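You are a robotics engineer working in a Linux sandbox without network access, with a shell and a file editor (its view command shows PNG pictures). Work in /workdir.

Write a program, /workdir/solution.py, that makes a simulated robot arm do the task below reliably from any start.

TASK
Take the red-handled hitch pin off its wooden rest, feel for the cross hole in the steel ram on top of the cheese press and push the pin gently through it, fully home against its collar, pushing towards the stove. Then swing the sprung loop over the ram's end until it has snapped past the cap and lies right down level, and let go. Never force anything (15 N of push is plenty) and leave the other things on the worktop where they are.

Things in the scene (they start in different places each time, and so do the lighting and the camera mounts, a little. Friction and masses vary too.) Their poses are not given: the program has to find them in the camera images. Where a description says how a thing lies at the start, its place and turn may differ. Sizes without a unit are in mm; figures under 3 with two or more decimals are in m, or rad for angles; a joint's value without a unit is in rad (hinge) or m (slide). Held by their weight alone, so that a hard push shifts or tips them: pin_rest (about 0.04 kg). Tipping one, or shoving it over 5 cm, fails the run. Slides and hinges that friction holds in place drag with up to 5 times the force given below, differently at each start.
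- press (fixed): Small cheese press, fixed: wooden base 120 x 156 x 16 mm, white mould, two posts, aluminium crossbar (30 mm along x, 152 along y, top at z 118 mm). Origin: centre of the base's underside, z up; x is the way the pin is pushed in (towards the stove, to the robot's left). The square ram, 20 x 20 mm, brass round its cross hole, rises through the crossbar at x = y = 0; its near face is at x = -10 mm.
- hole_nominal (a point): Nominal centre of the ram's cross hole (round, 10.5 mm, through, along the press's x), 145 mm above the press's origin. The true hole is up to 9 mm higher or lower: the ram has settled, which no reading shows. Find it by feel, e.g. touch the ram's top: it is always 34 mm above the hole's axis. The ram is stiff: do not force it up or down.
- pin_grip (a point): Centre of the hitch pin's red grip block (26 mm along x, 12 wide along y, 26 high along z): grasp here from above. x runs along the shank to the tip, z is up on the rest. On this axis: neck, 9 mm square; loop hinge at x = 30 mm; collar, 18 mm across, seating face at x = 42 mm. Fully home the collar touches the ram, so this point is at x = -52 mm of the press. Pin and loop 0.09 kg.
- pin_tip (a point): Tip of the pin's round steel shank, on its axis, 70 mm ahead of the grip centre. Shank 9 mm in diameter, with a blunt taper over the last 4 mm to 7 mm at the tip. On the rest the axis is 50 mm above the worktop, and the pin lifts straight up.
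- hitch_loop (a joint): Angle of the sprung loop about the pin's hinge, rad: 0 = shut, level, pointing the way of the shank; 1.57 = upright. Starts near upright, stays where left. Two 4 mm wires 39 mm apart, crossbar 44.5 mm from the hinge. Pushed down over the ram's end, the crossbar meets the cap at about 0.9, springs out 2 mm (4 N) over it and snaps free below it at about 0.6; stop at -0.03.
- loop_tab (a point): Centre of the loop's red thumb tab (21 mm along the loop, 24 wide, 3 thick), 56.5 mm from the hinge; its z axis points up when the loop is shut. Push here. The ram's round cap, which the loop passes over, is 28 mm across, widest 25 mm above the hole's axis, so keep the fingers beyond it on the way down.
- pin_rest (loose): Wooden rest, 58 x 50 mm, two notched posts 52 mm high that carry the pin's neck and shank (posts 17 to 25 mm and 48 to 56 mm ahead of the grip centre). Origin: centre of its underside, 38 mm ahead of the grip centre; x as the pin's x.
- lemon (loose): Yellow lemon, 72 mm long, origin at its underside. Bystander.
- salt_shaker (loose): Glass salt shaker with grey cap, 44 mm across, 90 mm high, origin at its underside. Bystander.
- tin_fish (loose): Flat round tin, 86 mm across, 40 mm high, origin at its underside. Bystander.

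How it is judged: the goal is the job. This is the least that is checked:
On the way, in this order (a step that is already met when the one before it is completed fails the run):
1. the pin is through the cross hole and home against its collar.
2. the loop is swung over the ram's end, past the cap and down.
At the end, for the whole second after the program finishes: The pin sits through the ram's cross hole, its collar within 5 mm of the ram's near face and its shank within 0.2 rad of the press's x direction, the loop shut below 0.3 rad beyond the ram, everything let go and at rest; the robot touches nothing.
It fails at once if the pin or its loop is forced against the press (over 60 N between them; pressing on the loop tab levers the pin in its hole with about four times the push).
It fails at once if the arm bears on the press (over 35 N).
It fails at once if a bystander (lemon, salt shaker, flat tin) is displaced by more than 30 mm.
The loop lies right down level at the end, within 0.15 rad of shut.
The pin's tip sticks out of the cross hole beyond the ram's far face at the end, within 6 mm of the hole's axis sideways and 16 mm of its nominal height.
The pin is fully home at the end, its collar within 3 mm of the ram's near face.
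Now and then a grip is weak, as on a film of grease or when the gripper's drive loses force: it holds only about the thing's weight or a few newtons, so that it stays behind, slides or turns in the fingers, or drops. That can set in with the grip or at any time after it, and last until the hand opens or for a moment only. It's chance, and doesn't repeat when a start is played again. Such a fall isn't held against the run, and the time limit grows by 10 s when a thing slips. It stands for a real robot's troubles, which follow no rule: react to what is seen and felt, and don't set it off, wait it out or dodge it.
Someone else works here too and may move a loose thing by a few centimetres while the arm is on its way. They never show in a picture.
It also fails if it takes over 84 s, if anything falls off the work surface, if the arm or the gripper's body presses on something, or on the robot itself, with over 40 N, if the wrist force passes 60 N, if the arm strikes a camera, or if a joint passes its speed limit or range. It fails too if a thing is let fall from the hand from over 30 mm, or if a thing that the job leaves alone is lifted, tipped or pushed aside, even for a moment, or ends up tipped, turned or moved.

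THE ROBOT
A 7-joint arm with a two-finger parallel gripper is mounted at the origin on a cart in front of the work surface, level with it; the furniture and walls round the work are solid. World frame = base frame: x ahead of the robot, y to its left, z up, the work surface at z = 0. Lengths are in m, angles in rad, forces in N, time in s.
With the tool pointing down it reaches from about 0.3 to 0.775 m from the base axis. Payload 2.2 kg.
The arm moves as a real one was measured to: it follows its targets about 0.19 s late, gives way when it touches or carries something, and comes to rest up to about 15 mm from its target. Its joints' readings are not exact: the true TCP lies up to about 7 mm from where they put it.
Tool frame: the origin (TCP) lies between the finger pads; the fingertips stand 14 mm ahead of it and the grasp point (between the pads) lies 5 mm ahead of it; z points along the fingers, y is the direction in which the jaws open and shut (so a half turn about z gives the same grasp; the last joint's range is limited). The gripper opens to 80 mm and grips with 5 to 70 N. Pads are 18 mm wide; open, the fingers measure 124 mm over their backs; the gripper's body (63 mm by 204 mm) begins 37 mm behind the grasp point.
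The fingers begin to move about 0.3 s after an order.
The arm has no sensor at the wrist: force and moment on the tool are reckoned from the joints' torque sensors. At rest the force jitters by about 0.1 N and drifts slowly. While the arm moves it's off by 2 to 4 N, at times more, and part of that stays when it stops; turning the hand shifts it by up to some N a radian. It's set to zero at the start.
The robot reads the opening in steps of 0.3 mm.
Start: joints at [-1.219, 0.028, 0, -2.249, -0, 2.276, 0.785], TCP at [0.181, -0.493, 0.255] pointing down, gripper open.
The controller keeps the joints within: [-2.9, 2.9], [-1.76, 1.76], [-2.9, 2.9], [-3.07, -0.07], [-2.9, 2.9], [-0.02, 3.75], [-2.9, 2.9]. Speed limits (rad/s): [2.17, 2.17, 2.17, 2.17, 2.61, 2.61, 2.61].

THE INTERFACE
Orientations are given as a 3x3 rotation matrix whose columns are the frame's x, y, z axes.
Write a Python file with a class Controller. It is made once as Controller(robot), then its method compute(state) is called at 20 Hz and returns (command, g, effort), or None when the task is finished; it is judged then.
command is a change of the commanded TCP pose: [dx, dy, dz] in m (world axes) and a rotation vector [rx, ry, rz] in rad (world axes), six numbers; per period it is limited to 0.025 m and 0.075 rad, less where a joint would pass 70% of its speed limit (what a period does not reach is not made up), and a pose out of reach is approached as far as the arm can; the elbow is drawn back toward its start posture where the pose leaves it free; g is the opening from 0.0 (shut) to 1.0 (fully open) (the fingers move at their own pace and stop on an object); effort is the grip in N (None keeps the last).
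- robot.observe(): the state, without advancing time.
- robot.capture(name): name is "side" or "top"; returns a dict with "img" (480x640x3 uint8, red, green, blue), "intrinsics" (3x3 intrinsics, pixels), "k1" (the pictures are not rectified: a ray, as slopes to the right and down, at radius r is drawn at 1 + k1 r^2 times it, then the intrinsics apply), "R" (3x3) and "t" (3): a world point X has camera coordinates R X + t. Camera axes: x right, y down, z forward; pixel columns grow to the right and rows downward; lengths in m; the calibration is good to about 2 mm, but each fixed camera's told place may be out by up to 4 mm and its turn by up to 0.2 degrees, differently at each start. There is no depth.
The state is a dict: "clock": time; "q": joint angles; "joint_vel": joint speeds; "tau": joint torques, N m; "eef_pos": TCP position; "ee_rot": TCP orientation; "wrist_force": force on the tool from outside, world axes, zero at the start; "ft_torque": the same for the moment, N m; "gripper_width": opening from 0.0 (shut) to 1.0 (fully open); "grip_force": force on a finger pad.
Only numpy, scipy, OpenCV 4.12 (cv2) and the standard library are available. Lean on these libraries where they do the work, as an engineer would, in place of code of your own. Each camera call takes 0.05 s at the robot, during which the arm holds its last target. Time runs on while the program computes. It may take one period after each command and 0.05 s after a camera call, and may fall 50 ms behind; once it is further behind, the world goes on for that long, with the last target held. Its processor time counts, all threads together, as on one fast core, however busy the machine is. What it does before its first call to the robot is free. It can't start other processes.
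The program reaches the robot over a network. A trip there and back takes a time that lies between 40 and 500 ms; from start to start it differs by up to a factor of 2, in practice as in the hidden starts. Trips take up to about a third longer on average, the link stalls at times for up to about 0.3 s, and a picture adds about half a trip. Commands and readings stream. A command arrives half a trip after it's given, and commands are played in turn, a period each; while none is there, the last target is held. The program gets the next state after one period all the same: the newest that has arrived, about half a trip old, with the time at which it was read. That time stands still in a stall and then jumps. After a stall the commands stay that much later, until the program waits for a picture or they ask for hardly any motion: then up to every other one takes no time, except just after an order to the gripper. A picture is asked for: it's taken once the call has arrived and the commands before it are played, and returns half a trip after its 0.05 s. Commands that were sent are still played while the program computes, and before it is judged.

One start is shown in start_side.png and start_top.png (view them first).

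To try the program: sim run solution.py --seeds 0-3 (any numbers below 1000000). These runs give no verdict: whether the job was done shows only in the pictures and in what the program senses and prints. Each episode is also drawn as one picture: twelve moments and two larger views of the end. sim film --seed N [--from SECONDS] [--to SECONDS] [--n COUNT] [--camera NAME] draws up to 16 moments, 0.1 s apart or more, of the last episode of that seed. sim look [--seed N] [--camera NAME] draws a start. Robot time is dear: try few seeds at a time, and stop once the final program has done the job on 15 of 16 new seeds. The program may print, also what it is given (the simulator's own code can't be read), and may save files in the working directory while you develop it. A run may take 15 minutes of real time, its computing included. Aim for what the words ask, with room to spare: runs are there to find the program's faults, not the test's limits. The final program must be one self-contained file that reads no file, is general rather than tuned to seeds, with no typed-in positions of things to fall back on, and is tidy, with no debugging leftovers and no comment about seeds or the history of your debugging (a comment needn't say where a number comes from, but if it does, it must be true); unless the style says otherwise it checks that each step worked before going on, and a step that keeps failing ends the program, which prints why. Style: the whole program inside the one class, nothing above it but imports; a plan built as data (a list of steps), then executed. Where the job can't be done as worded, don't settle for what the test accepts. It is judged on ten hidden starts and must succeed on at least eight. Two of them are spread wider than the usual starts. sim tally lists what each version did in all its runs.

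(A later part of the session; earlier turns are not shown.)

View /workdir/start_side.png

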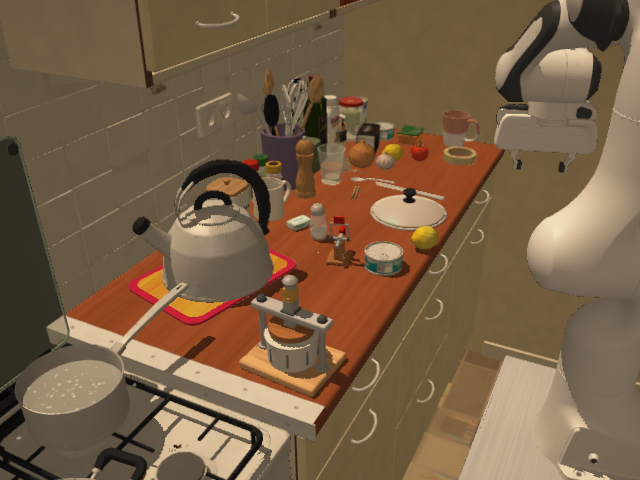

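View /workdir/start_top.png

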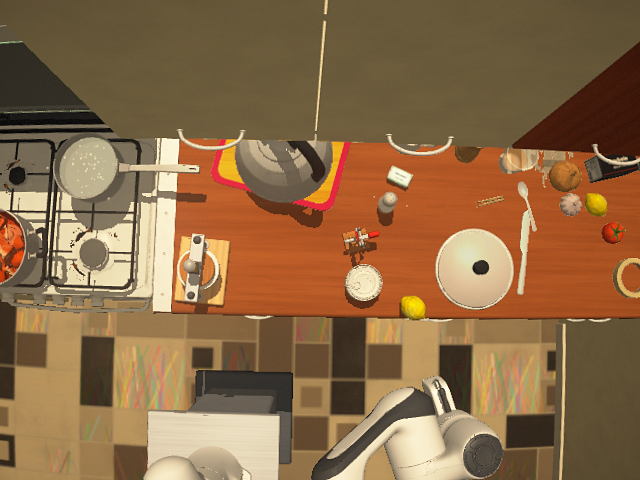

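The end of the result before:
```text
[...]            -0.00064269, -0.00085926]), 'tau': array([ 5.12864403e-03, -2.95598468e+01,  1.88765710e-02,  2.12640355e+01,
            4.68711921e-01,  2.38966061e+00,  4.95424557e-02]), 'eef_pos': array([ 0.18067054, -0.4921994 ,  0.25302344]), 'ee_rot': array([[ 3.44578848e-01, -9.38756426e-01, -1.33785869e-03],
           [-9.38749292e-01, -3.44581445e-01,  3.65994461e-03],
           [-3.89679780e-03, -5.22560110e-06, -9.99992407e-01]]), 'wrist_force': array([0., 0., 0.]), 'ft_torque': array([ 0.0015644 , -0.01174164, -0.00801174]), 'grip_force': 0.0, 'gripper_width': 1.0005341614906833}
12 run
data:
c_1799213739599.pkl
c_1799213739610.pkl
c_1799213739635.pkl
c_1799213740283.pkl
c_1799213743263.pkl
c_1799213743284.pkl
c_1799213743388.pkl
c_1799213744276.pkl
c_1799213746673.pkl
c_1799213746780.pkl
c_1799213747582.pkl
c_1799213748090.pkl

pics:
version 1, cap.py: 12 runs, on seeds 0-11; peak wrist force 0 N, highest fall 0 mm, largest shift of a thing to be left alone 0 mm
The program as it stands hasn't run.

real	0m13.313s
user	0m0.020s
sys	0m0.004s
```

```bash
cd /workdir; cat > util.py <<'E'
import numpy as np, pickle, glob, cv2
def load(pat='data/c_*.pkl'): return [pickle.load(open(f,'rb')) for f in sorted(glob.glob(pat))]
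def proj(c,X):
    p=np.asarray(X,float)@c['R'].T+c['t']; s=p[...,:2]/p[...,2:]
    s=s*(1+c['k1']*(s**2).sum(-1,keepdims=True)); K=c['intrinsics']
    return s*[K[0,0],K[1,1]]+K[:2,2]
def crop(c,uv,h,z):
    u,v=np.round(uv).astype(int); im=cv2.copyMakeBorder(c['img'],200,200,200,200,0)
    return cv2.resize(im[v-h+200:v+h+200,u-h+200:u+h+200],None,fx=z,fy=z,interpolation=cv2.INTER_NEAREST)
def save(fn,ims,n):
    ims=list(ims)
    while len(ims)%n: ims.append(np.zeros_like(ims[0]))
    cv2.imwrite(fn,np.vstack([np.hstack(ims[i:i+n]) for i in range(0,len(ims),n)])[...,::-1])
E
python3 -c "
from util import *
D=load()
save('a.png',[cv2.resize(d['top']['img'][130:340,140:480],None,fx=1.5,fy=1.5) for d in D],3)
save('b.png',[cv2.resize(d['side']['img'][170:410,180:480],None,fx=1.5,fy=1.5) for d in D],4)
"
```

View /workdir/a.png

View /workdir/b.png

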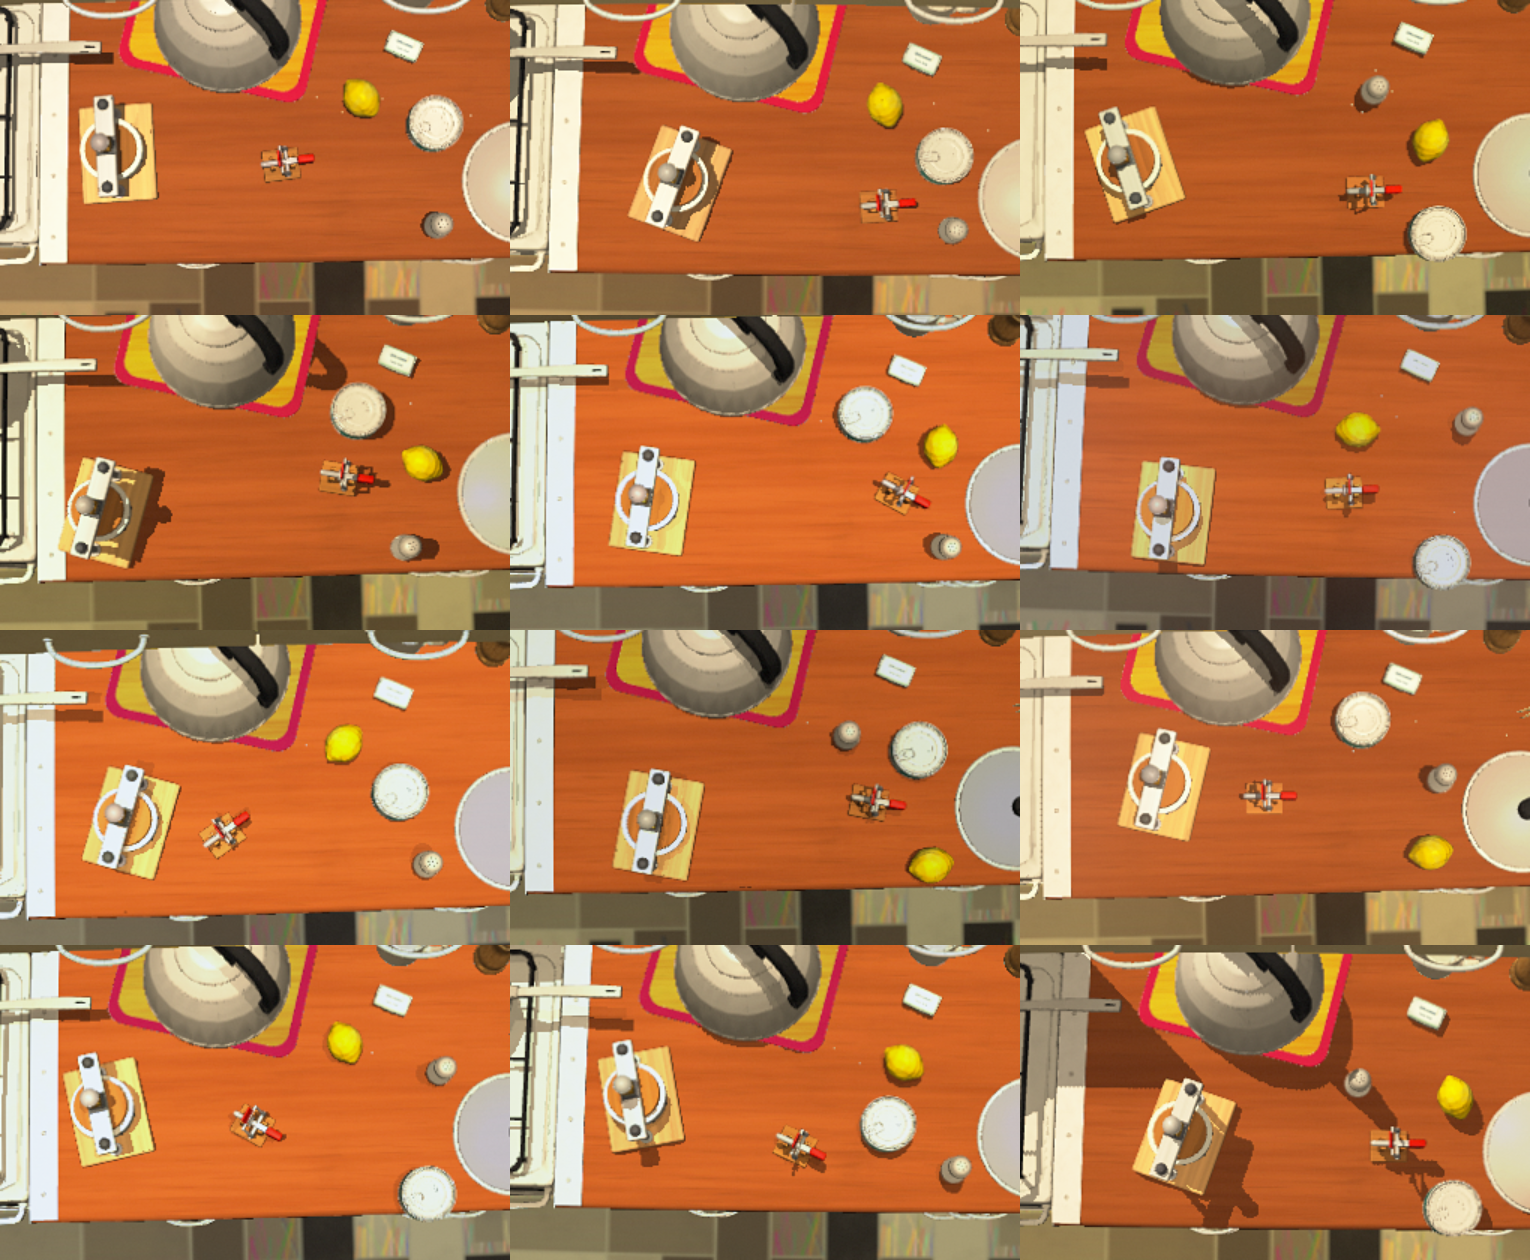

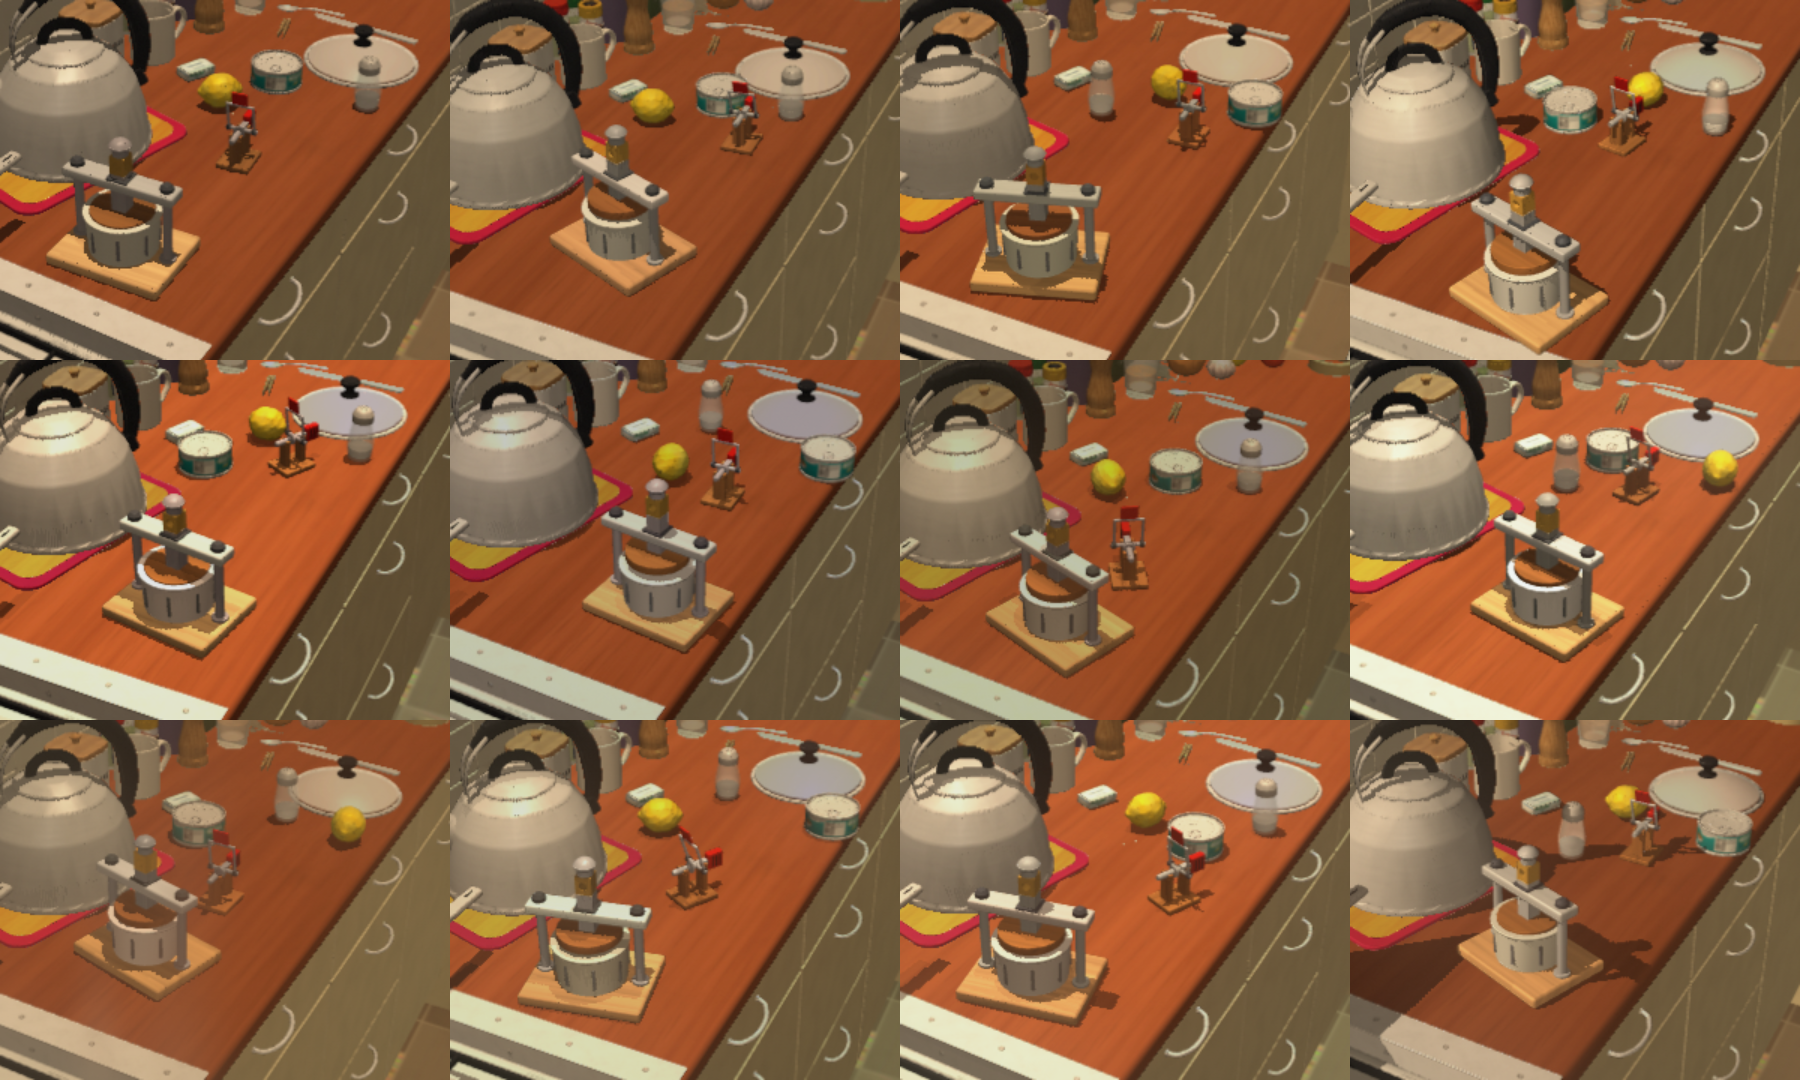

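```bash
cd /workdir; python3 -c "
from util import *
D=load()
def cr(i,n,u,v,h,z): return crop(D[i][n],(u,v),h,z)
ims=[cr(4,'top',140+ (128)/1.5,130+(495-315)/1.5,45,8),cr(4,'side',180+175/1.5,170+(570-360)/1.5,60,6),cr(9,'top',140+ (92)/1.5,130+(1100-945)/1.5,45,8),cr(9,'side',180+(590-450)/1.5,170+(940-720)/1.5,60,6)]
save('a.png',ims,2)
ims=[cr(4,'top',140+ (902-510)/1.5,130+(492-315)/1.5,25,12),cr(4,'side',180+292/1.5,170+(440-360)/1.5,30,10),cr(6,'top',140+ (226)/1.5,130+(832-630)/1.5,25,12),cr(6,'side',180+(1128-900)/1.5,170+(545-360)/1.5,30,10),cr(9,'top',140+ (256)/1.5,130+(1125-945)/1.5,25,12),cr(9,'side',180+(695-450)/1.5,170+(868-720)/1.5,30,10)]
save('b.png',[ims[i] for i in (0,2,4,1,3,5)],3)
"; ls pics
```

View /workdir/a.png

View /workdir/b.png

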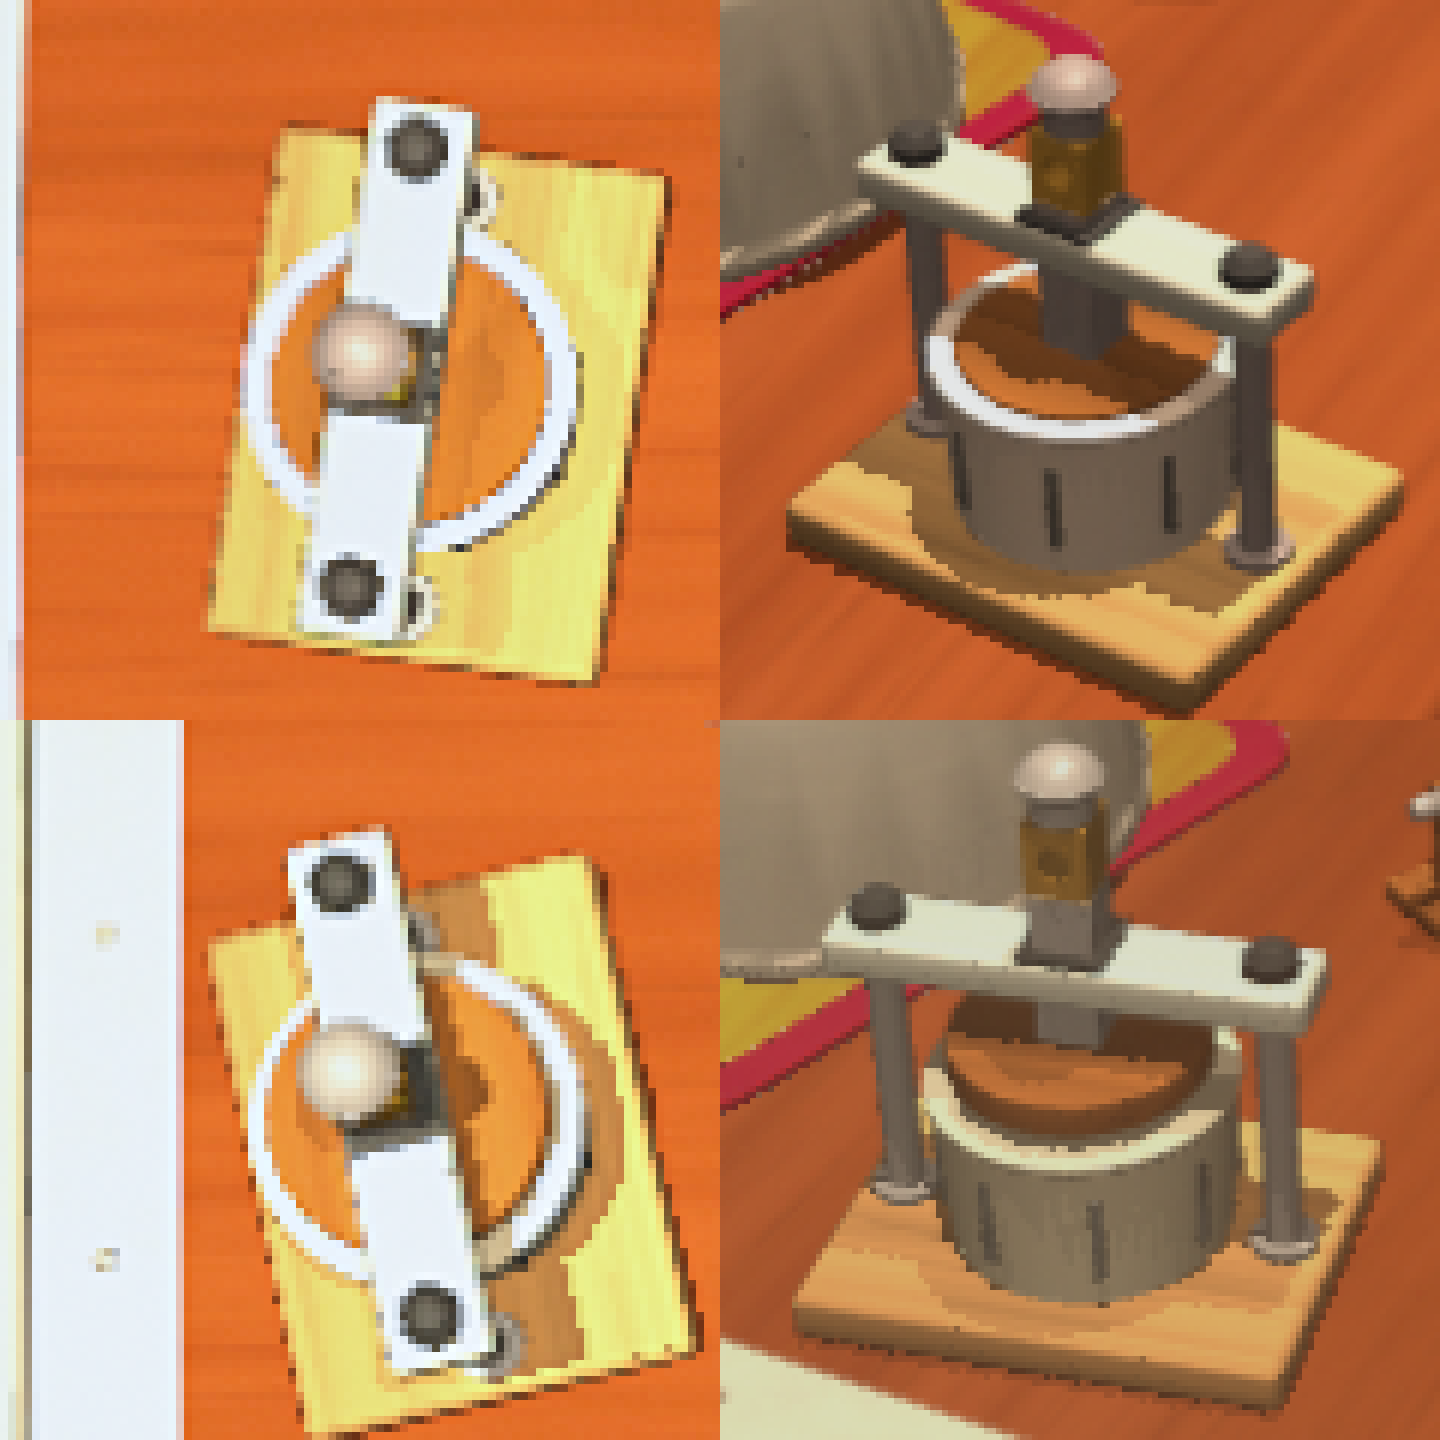

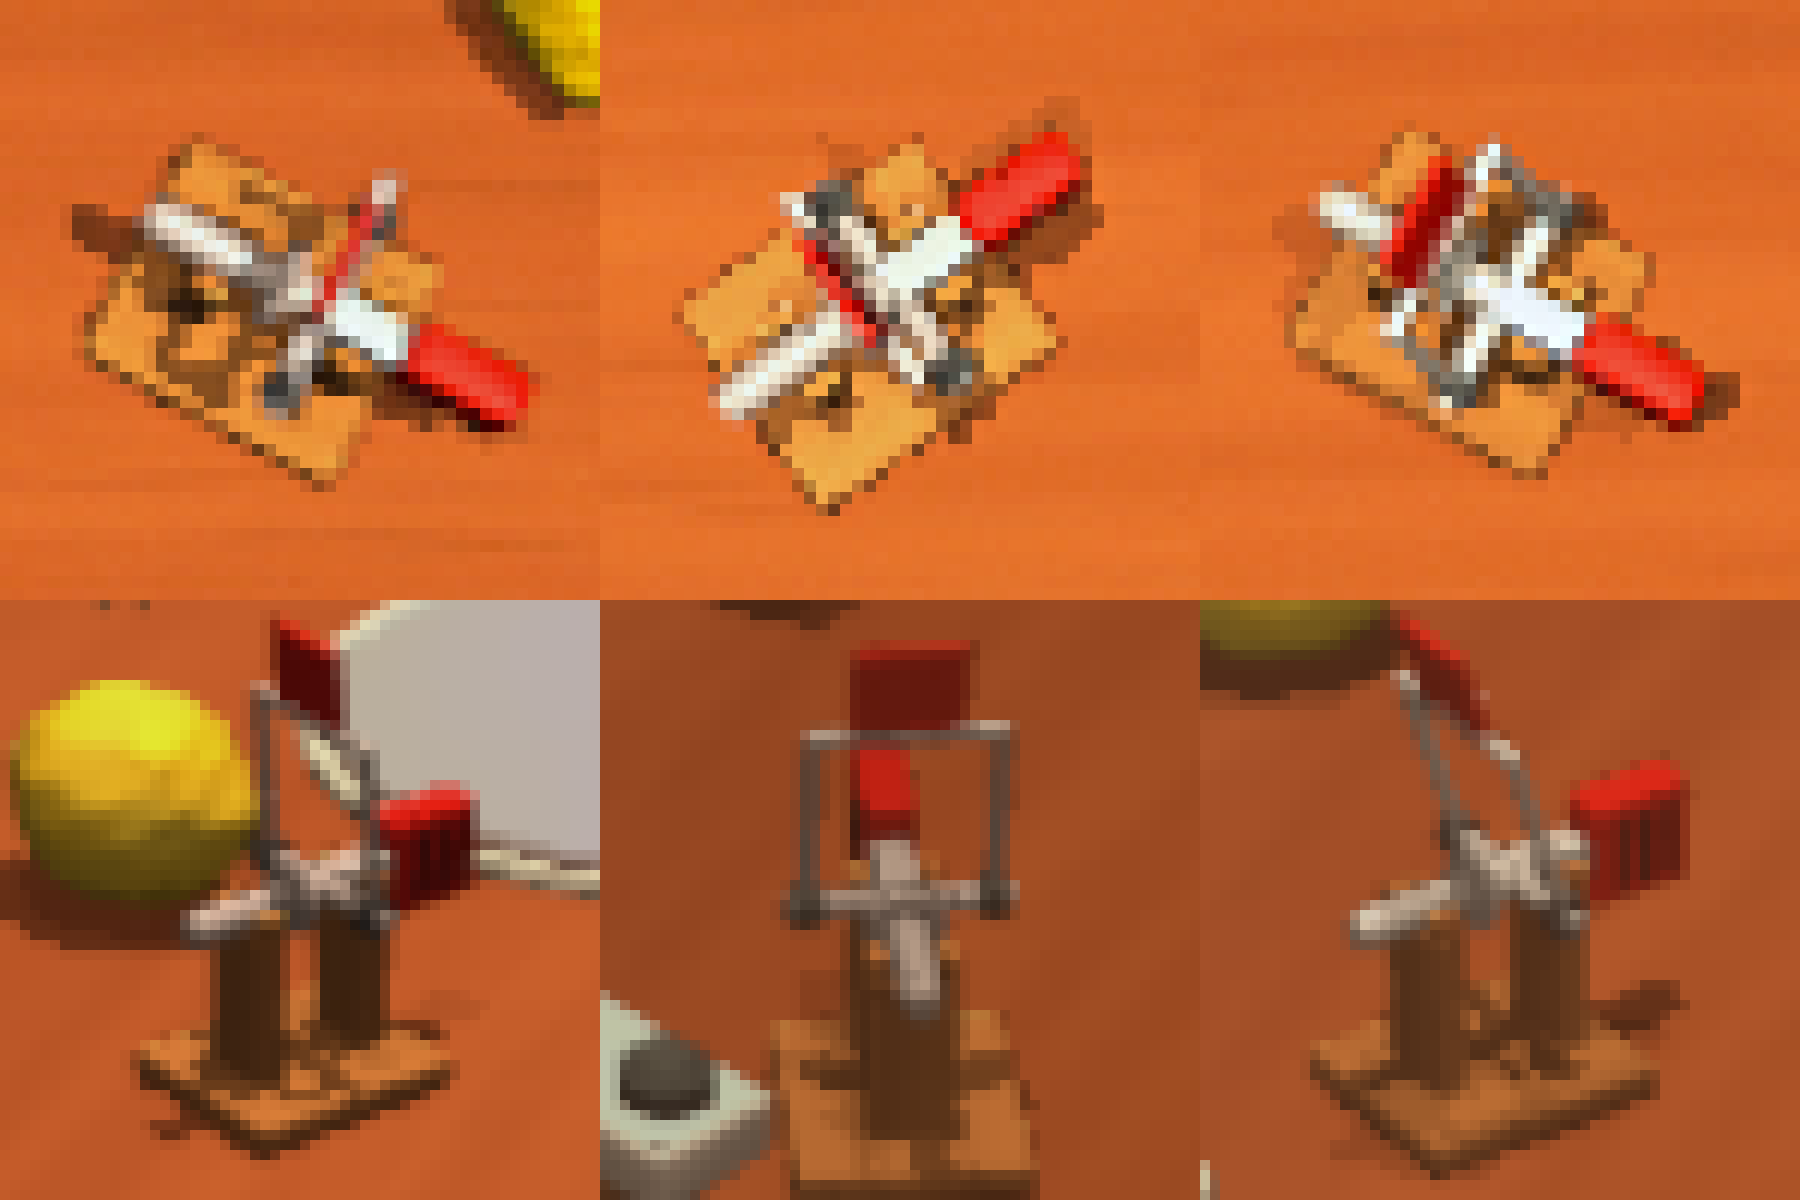

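```bash
cd /workdir; cat > vis.py <<'E'
import numpy as np, cv2, itertools
from scipy.spatial.transform import Rotation
class V:
    @staticmethod
    def project(cam, pts):
        p = np.asarray(pts, float) @ cam["R"].T + cam["t"]
        s = p[..., :2] / p[..., 2:]
        s = s * (1 + cam["k1"] * (s * s).sum(-1, keepdims=True))
        K = cam["intrinsics"]
        return s * [K[0, 0], K[1, 1]] + K[:2, 2]
    @staticmethod
    def unproject(cam, uv, z):
        s = cv2.undistortPoints(np.array(uv, float).reshape(-1, 1, 2), cam["intrinsics"], np.array([cam["k1"], 0, 0, 0]))[:, 0]
        rays = np.c_[s, np.ones(len(s))] @ cam["R"]
        eye = -cam["R"].T @ cam["t"]
        return eye + rays * ((z - eye[2]) / rays[:, 2:])
    @staticmethod
    def box(x, y, z):
        return np.array(list(itertools.product(x, y, z)), float) / 1000
    @staticmethod
    def turned(axis, profile, centre=(0, 0, 0)):
        a = np.arange(12) * np.pi / 6
        rings = [np.c_[np.full(12, h), r * np.cos(a), r * np.sin(a)] for h, r in profile]
        return (np.roll(np.vstack(rings), axis, 1) + centre) / 1000
    @staticmethod
    def rot(yaw, pitch=0., roll=0.):
        return Rotation.from_euler("ZYX", [yaw, pitch, roll]).as_matrix()
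    def rectify(s,cam,z,xs,ys):
        X,Y=np.meshgrid(xs,ys,indexing='ij')
        uv=s.project(cam,np.dstack([X,Y,np.full_like(X,z)])).astype(np.float32)
        return cv2.remap(cam['img'],uv,None,cv2.INTER_LINEAR)
    def coarse_press(s,cam):
        step=.003
        xs,ys=np.arange(.22,.8,step),np.arange(-.5,.5,step)
        flat=s.rectify(cam,.118,xs,ys).min(2).astype(np.float32)
        flat=np.sqrt(flat)
        u,v=np.meshgrid(*[np.arange(-28,29)*step*1000]*2,indexing='ij')
        best=[]
        for yaw in np.pi/2+np.arange(-.9,.91,.06):
            x,y=np.abs(u*np.cos(yaw)+v*np.sin(yaw)),np.abs(v*np.cos(yaw)-u*np.sin(yaw))
            knob=np.hypot(x,y-63)<8
            bar=(x<15)&(y<76)&(y>20)&~knob
            beside=(x>15)&(x<24)&(y<84)&(y>48)|(x<24)&(y>76)&(y<84)
            t=(bar/bar.sum()-.5*knob/knob.sum()-.5*beside/beside.sum()).astype(np.float32)
            _,sc,_,(j,i)=cv2.minMaxLoc(cv2.filter2D(flat,-1,t))
            best.append((sc,xs[i],ys[j],yaw))
        return max(best)
E
python3 -c "
from util import *; from vis import *; import time
D=load(); v=V(); ims=[]
for d in D:
    t=time.process_time(); b=v.coarse_press(d['top']); print(np.round(b,3),time.process_time()-t)
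    R=v.rot(b[3]); o=np.array([b[1],b[2],0])
    # metric views: plan at z=118 and elevation at x=+10
    a=np.arange(-90,90,.5)/1000
    X,Y=np.meshgrid(a[90:270],a,indexing='ij')
    P=np.dstack([X,Y,X*0+.118])@R.T+o
    i1=cv2.remap(d['top']['img'],v.project(d['top'],P).astype('f'),None,1)
    i2=cv2.remap(d['side']['img'],v.project(d['side'],P).astype('f'),None,1)
    P=np.dstack([X*0+.01,Y,.145-X])@R.T+o
    i3=cv2.remap(d['side']['img'],v.project(d['side'],P).astype('f'),None,1)
    im=np.vstack([i1,i2,i3]); im[:,180]=(0,255,0); im[90::180]=(0,255,0); ims.append(im)
save('a.png',ims,4)
"
```

View /workdir/a.png

```text
[5.178 0.565 0.022 1.631] 0.20751578800000003
[ 5.765  0.535 -0.056  1.211] 0.10308824999999999
[4.243 0.631 0.436 0.731] 0.10331423000000006
[5.386 0.502 0.04  1.271] 0.1007225089999999
[ 4.927  0.52  -0.023  1.391] 0.10249875899999994
[ 4.665  0.484 -0.05   1.511] 0.10181597900000017
[ 5.776  0.532 -0.017  1.271] 0.100419268
[ 5.842  0.493 -0.059  1.391] 0.10072082800000004
[ 4.951  0.565 -0.047  1.331] 0.10195105900000012
[5.407 0.562 0.022 1.751] 0.10082609900000006
[5.405 0.571 0.016 1.751] 0.10177644899999994
[ 4.7    0.523 -0.059  1.271] 0.10449872000000004
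```

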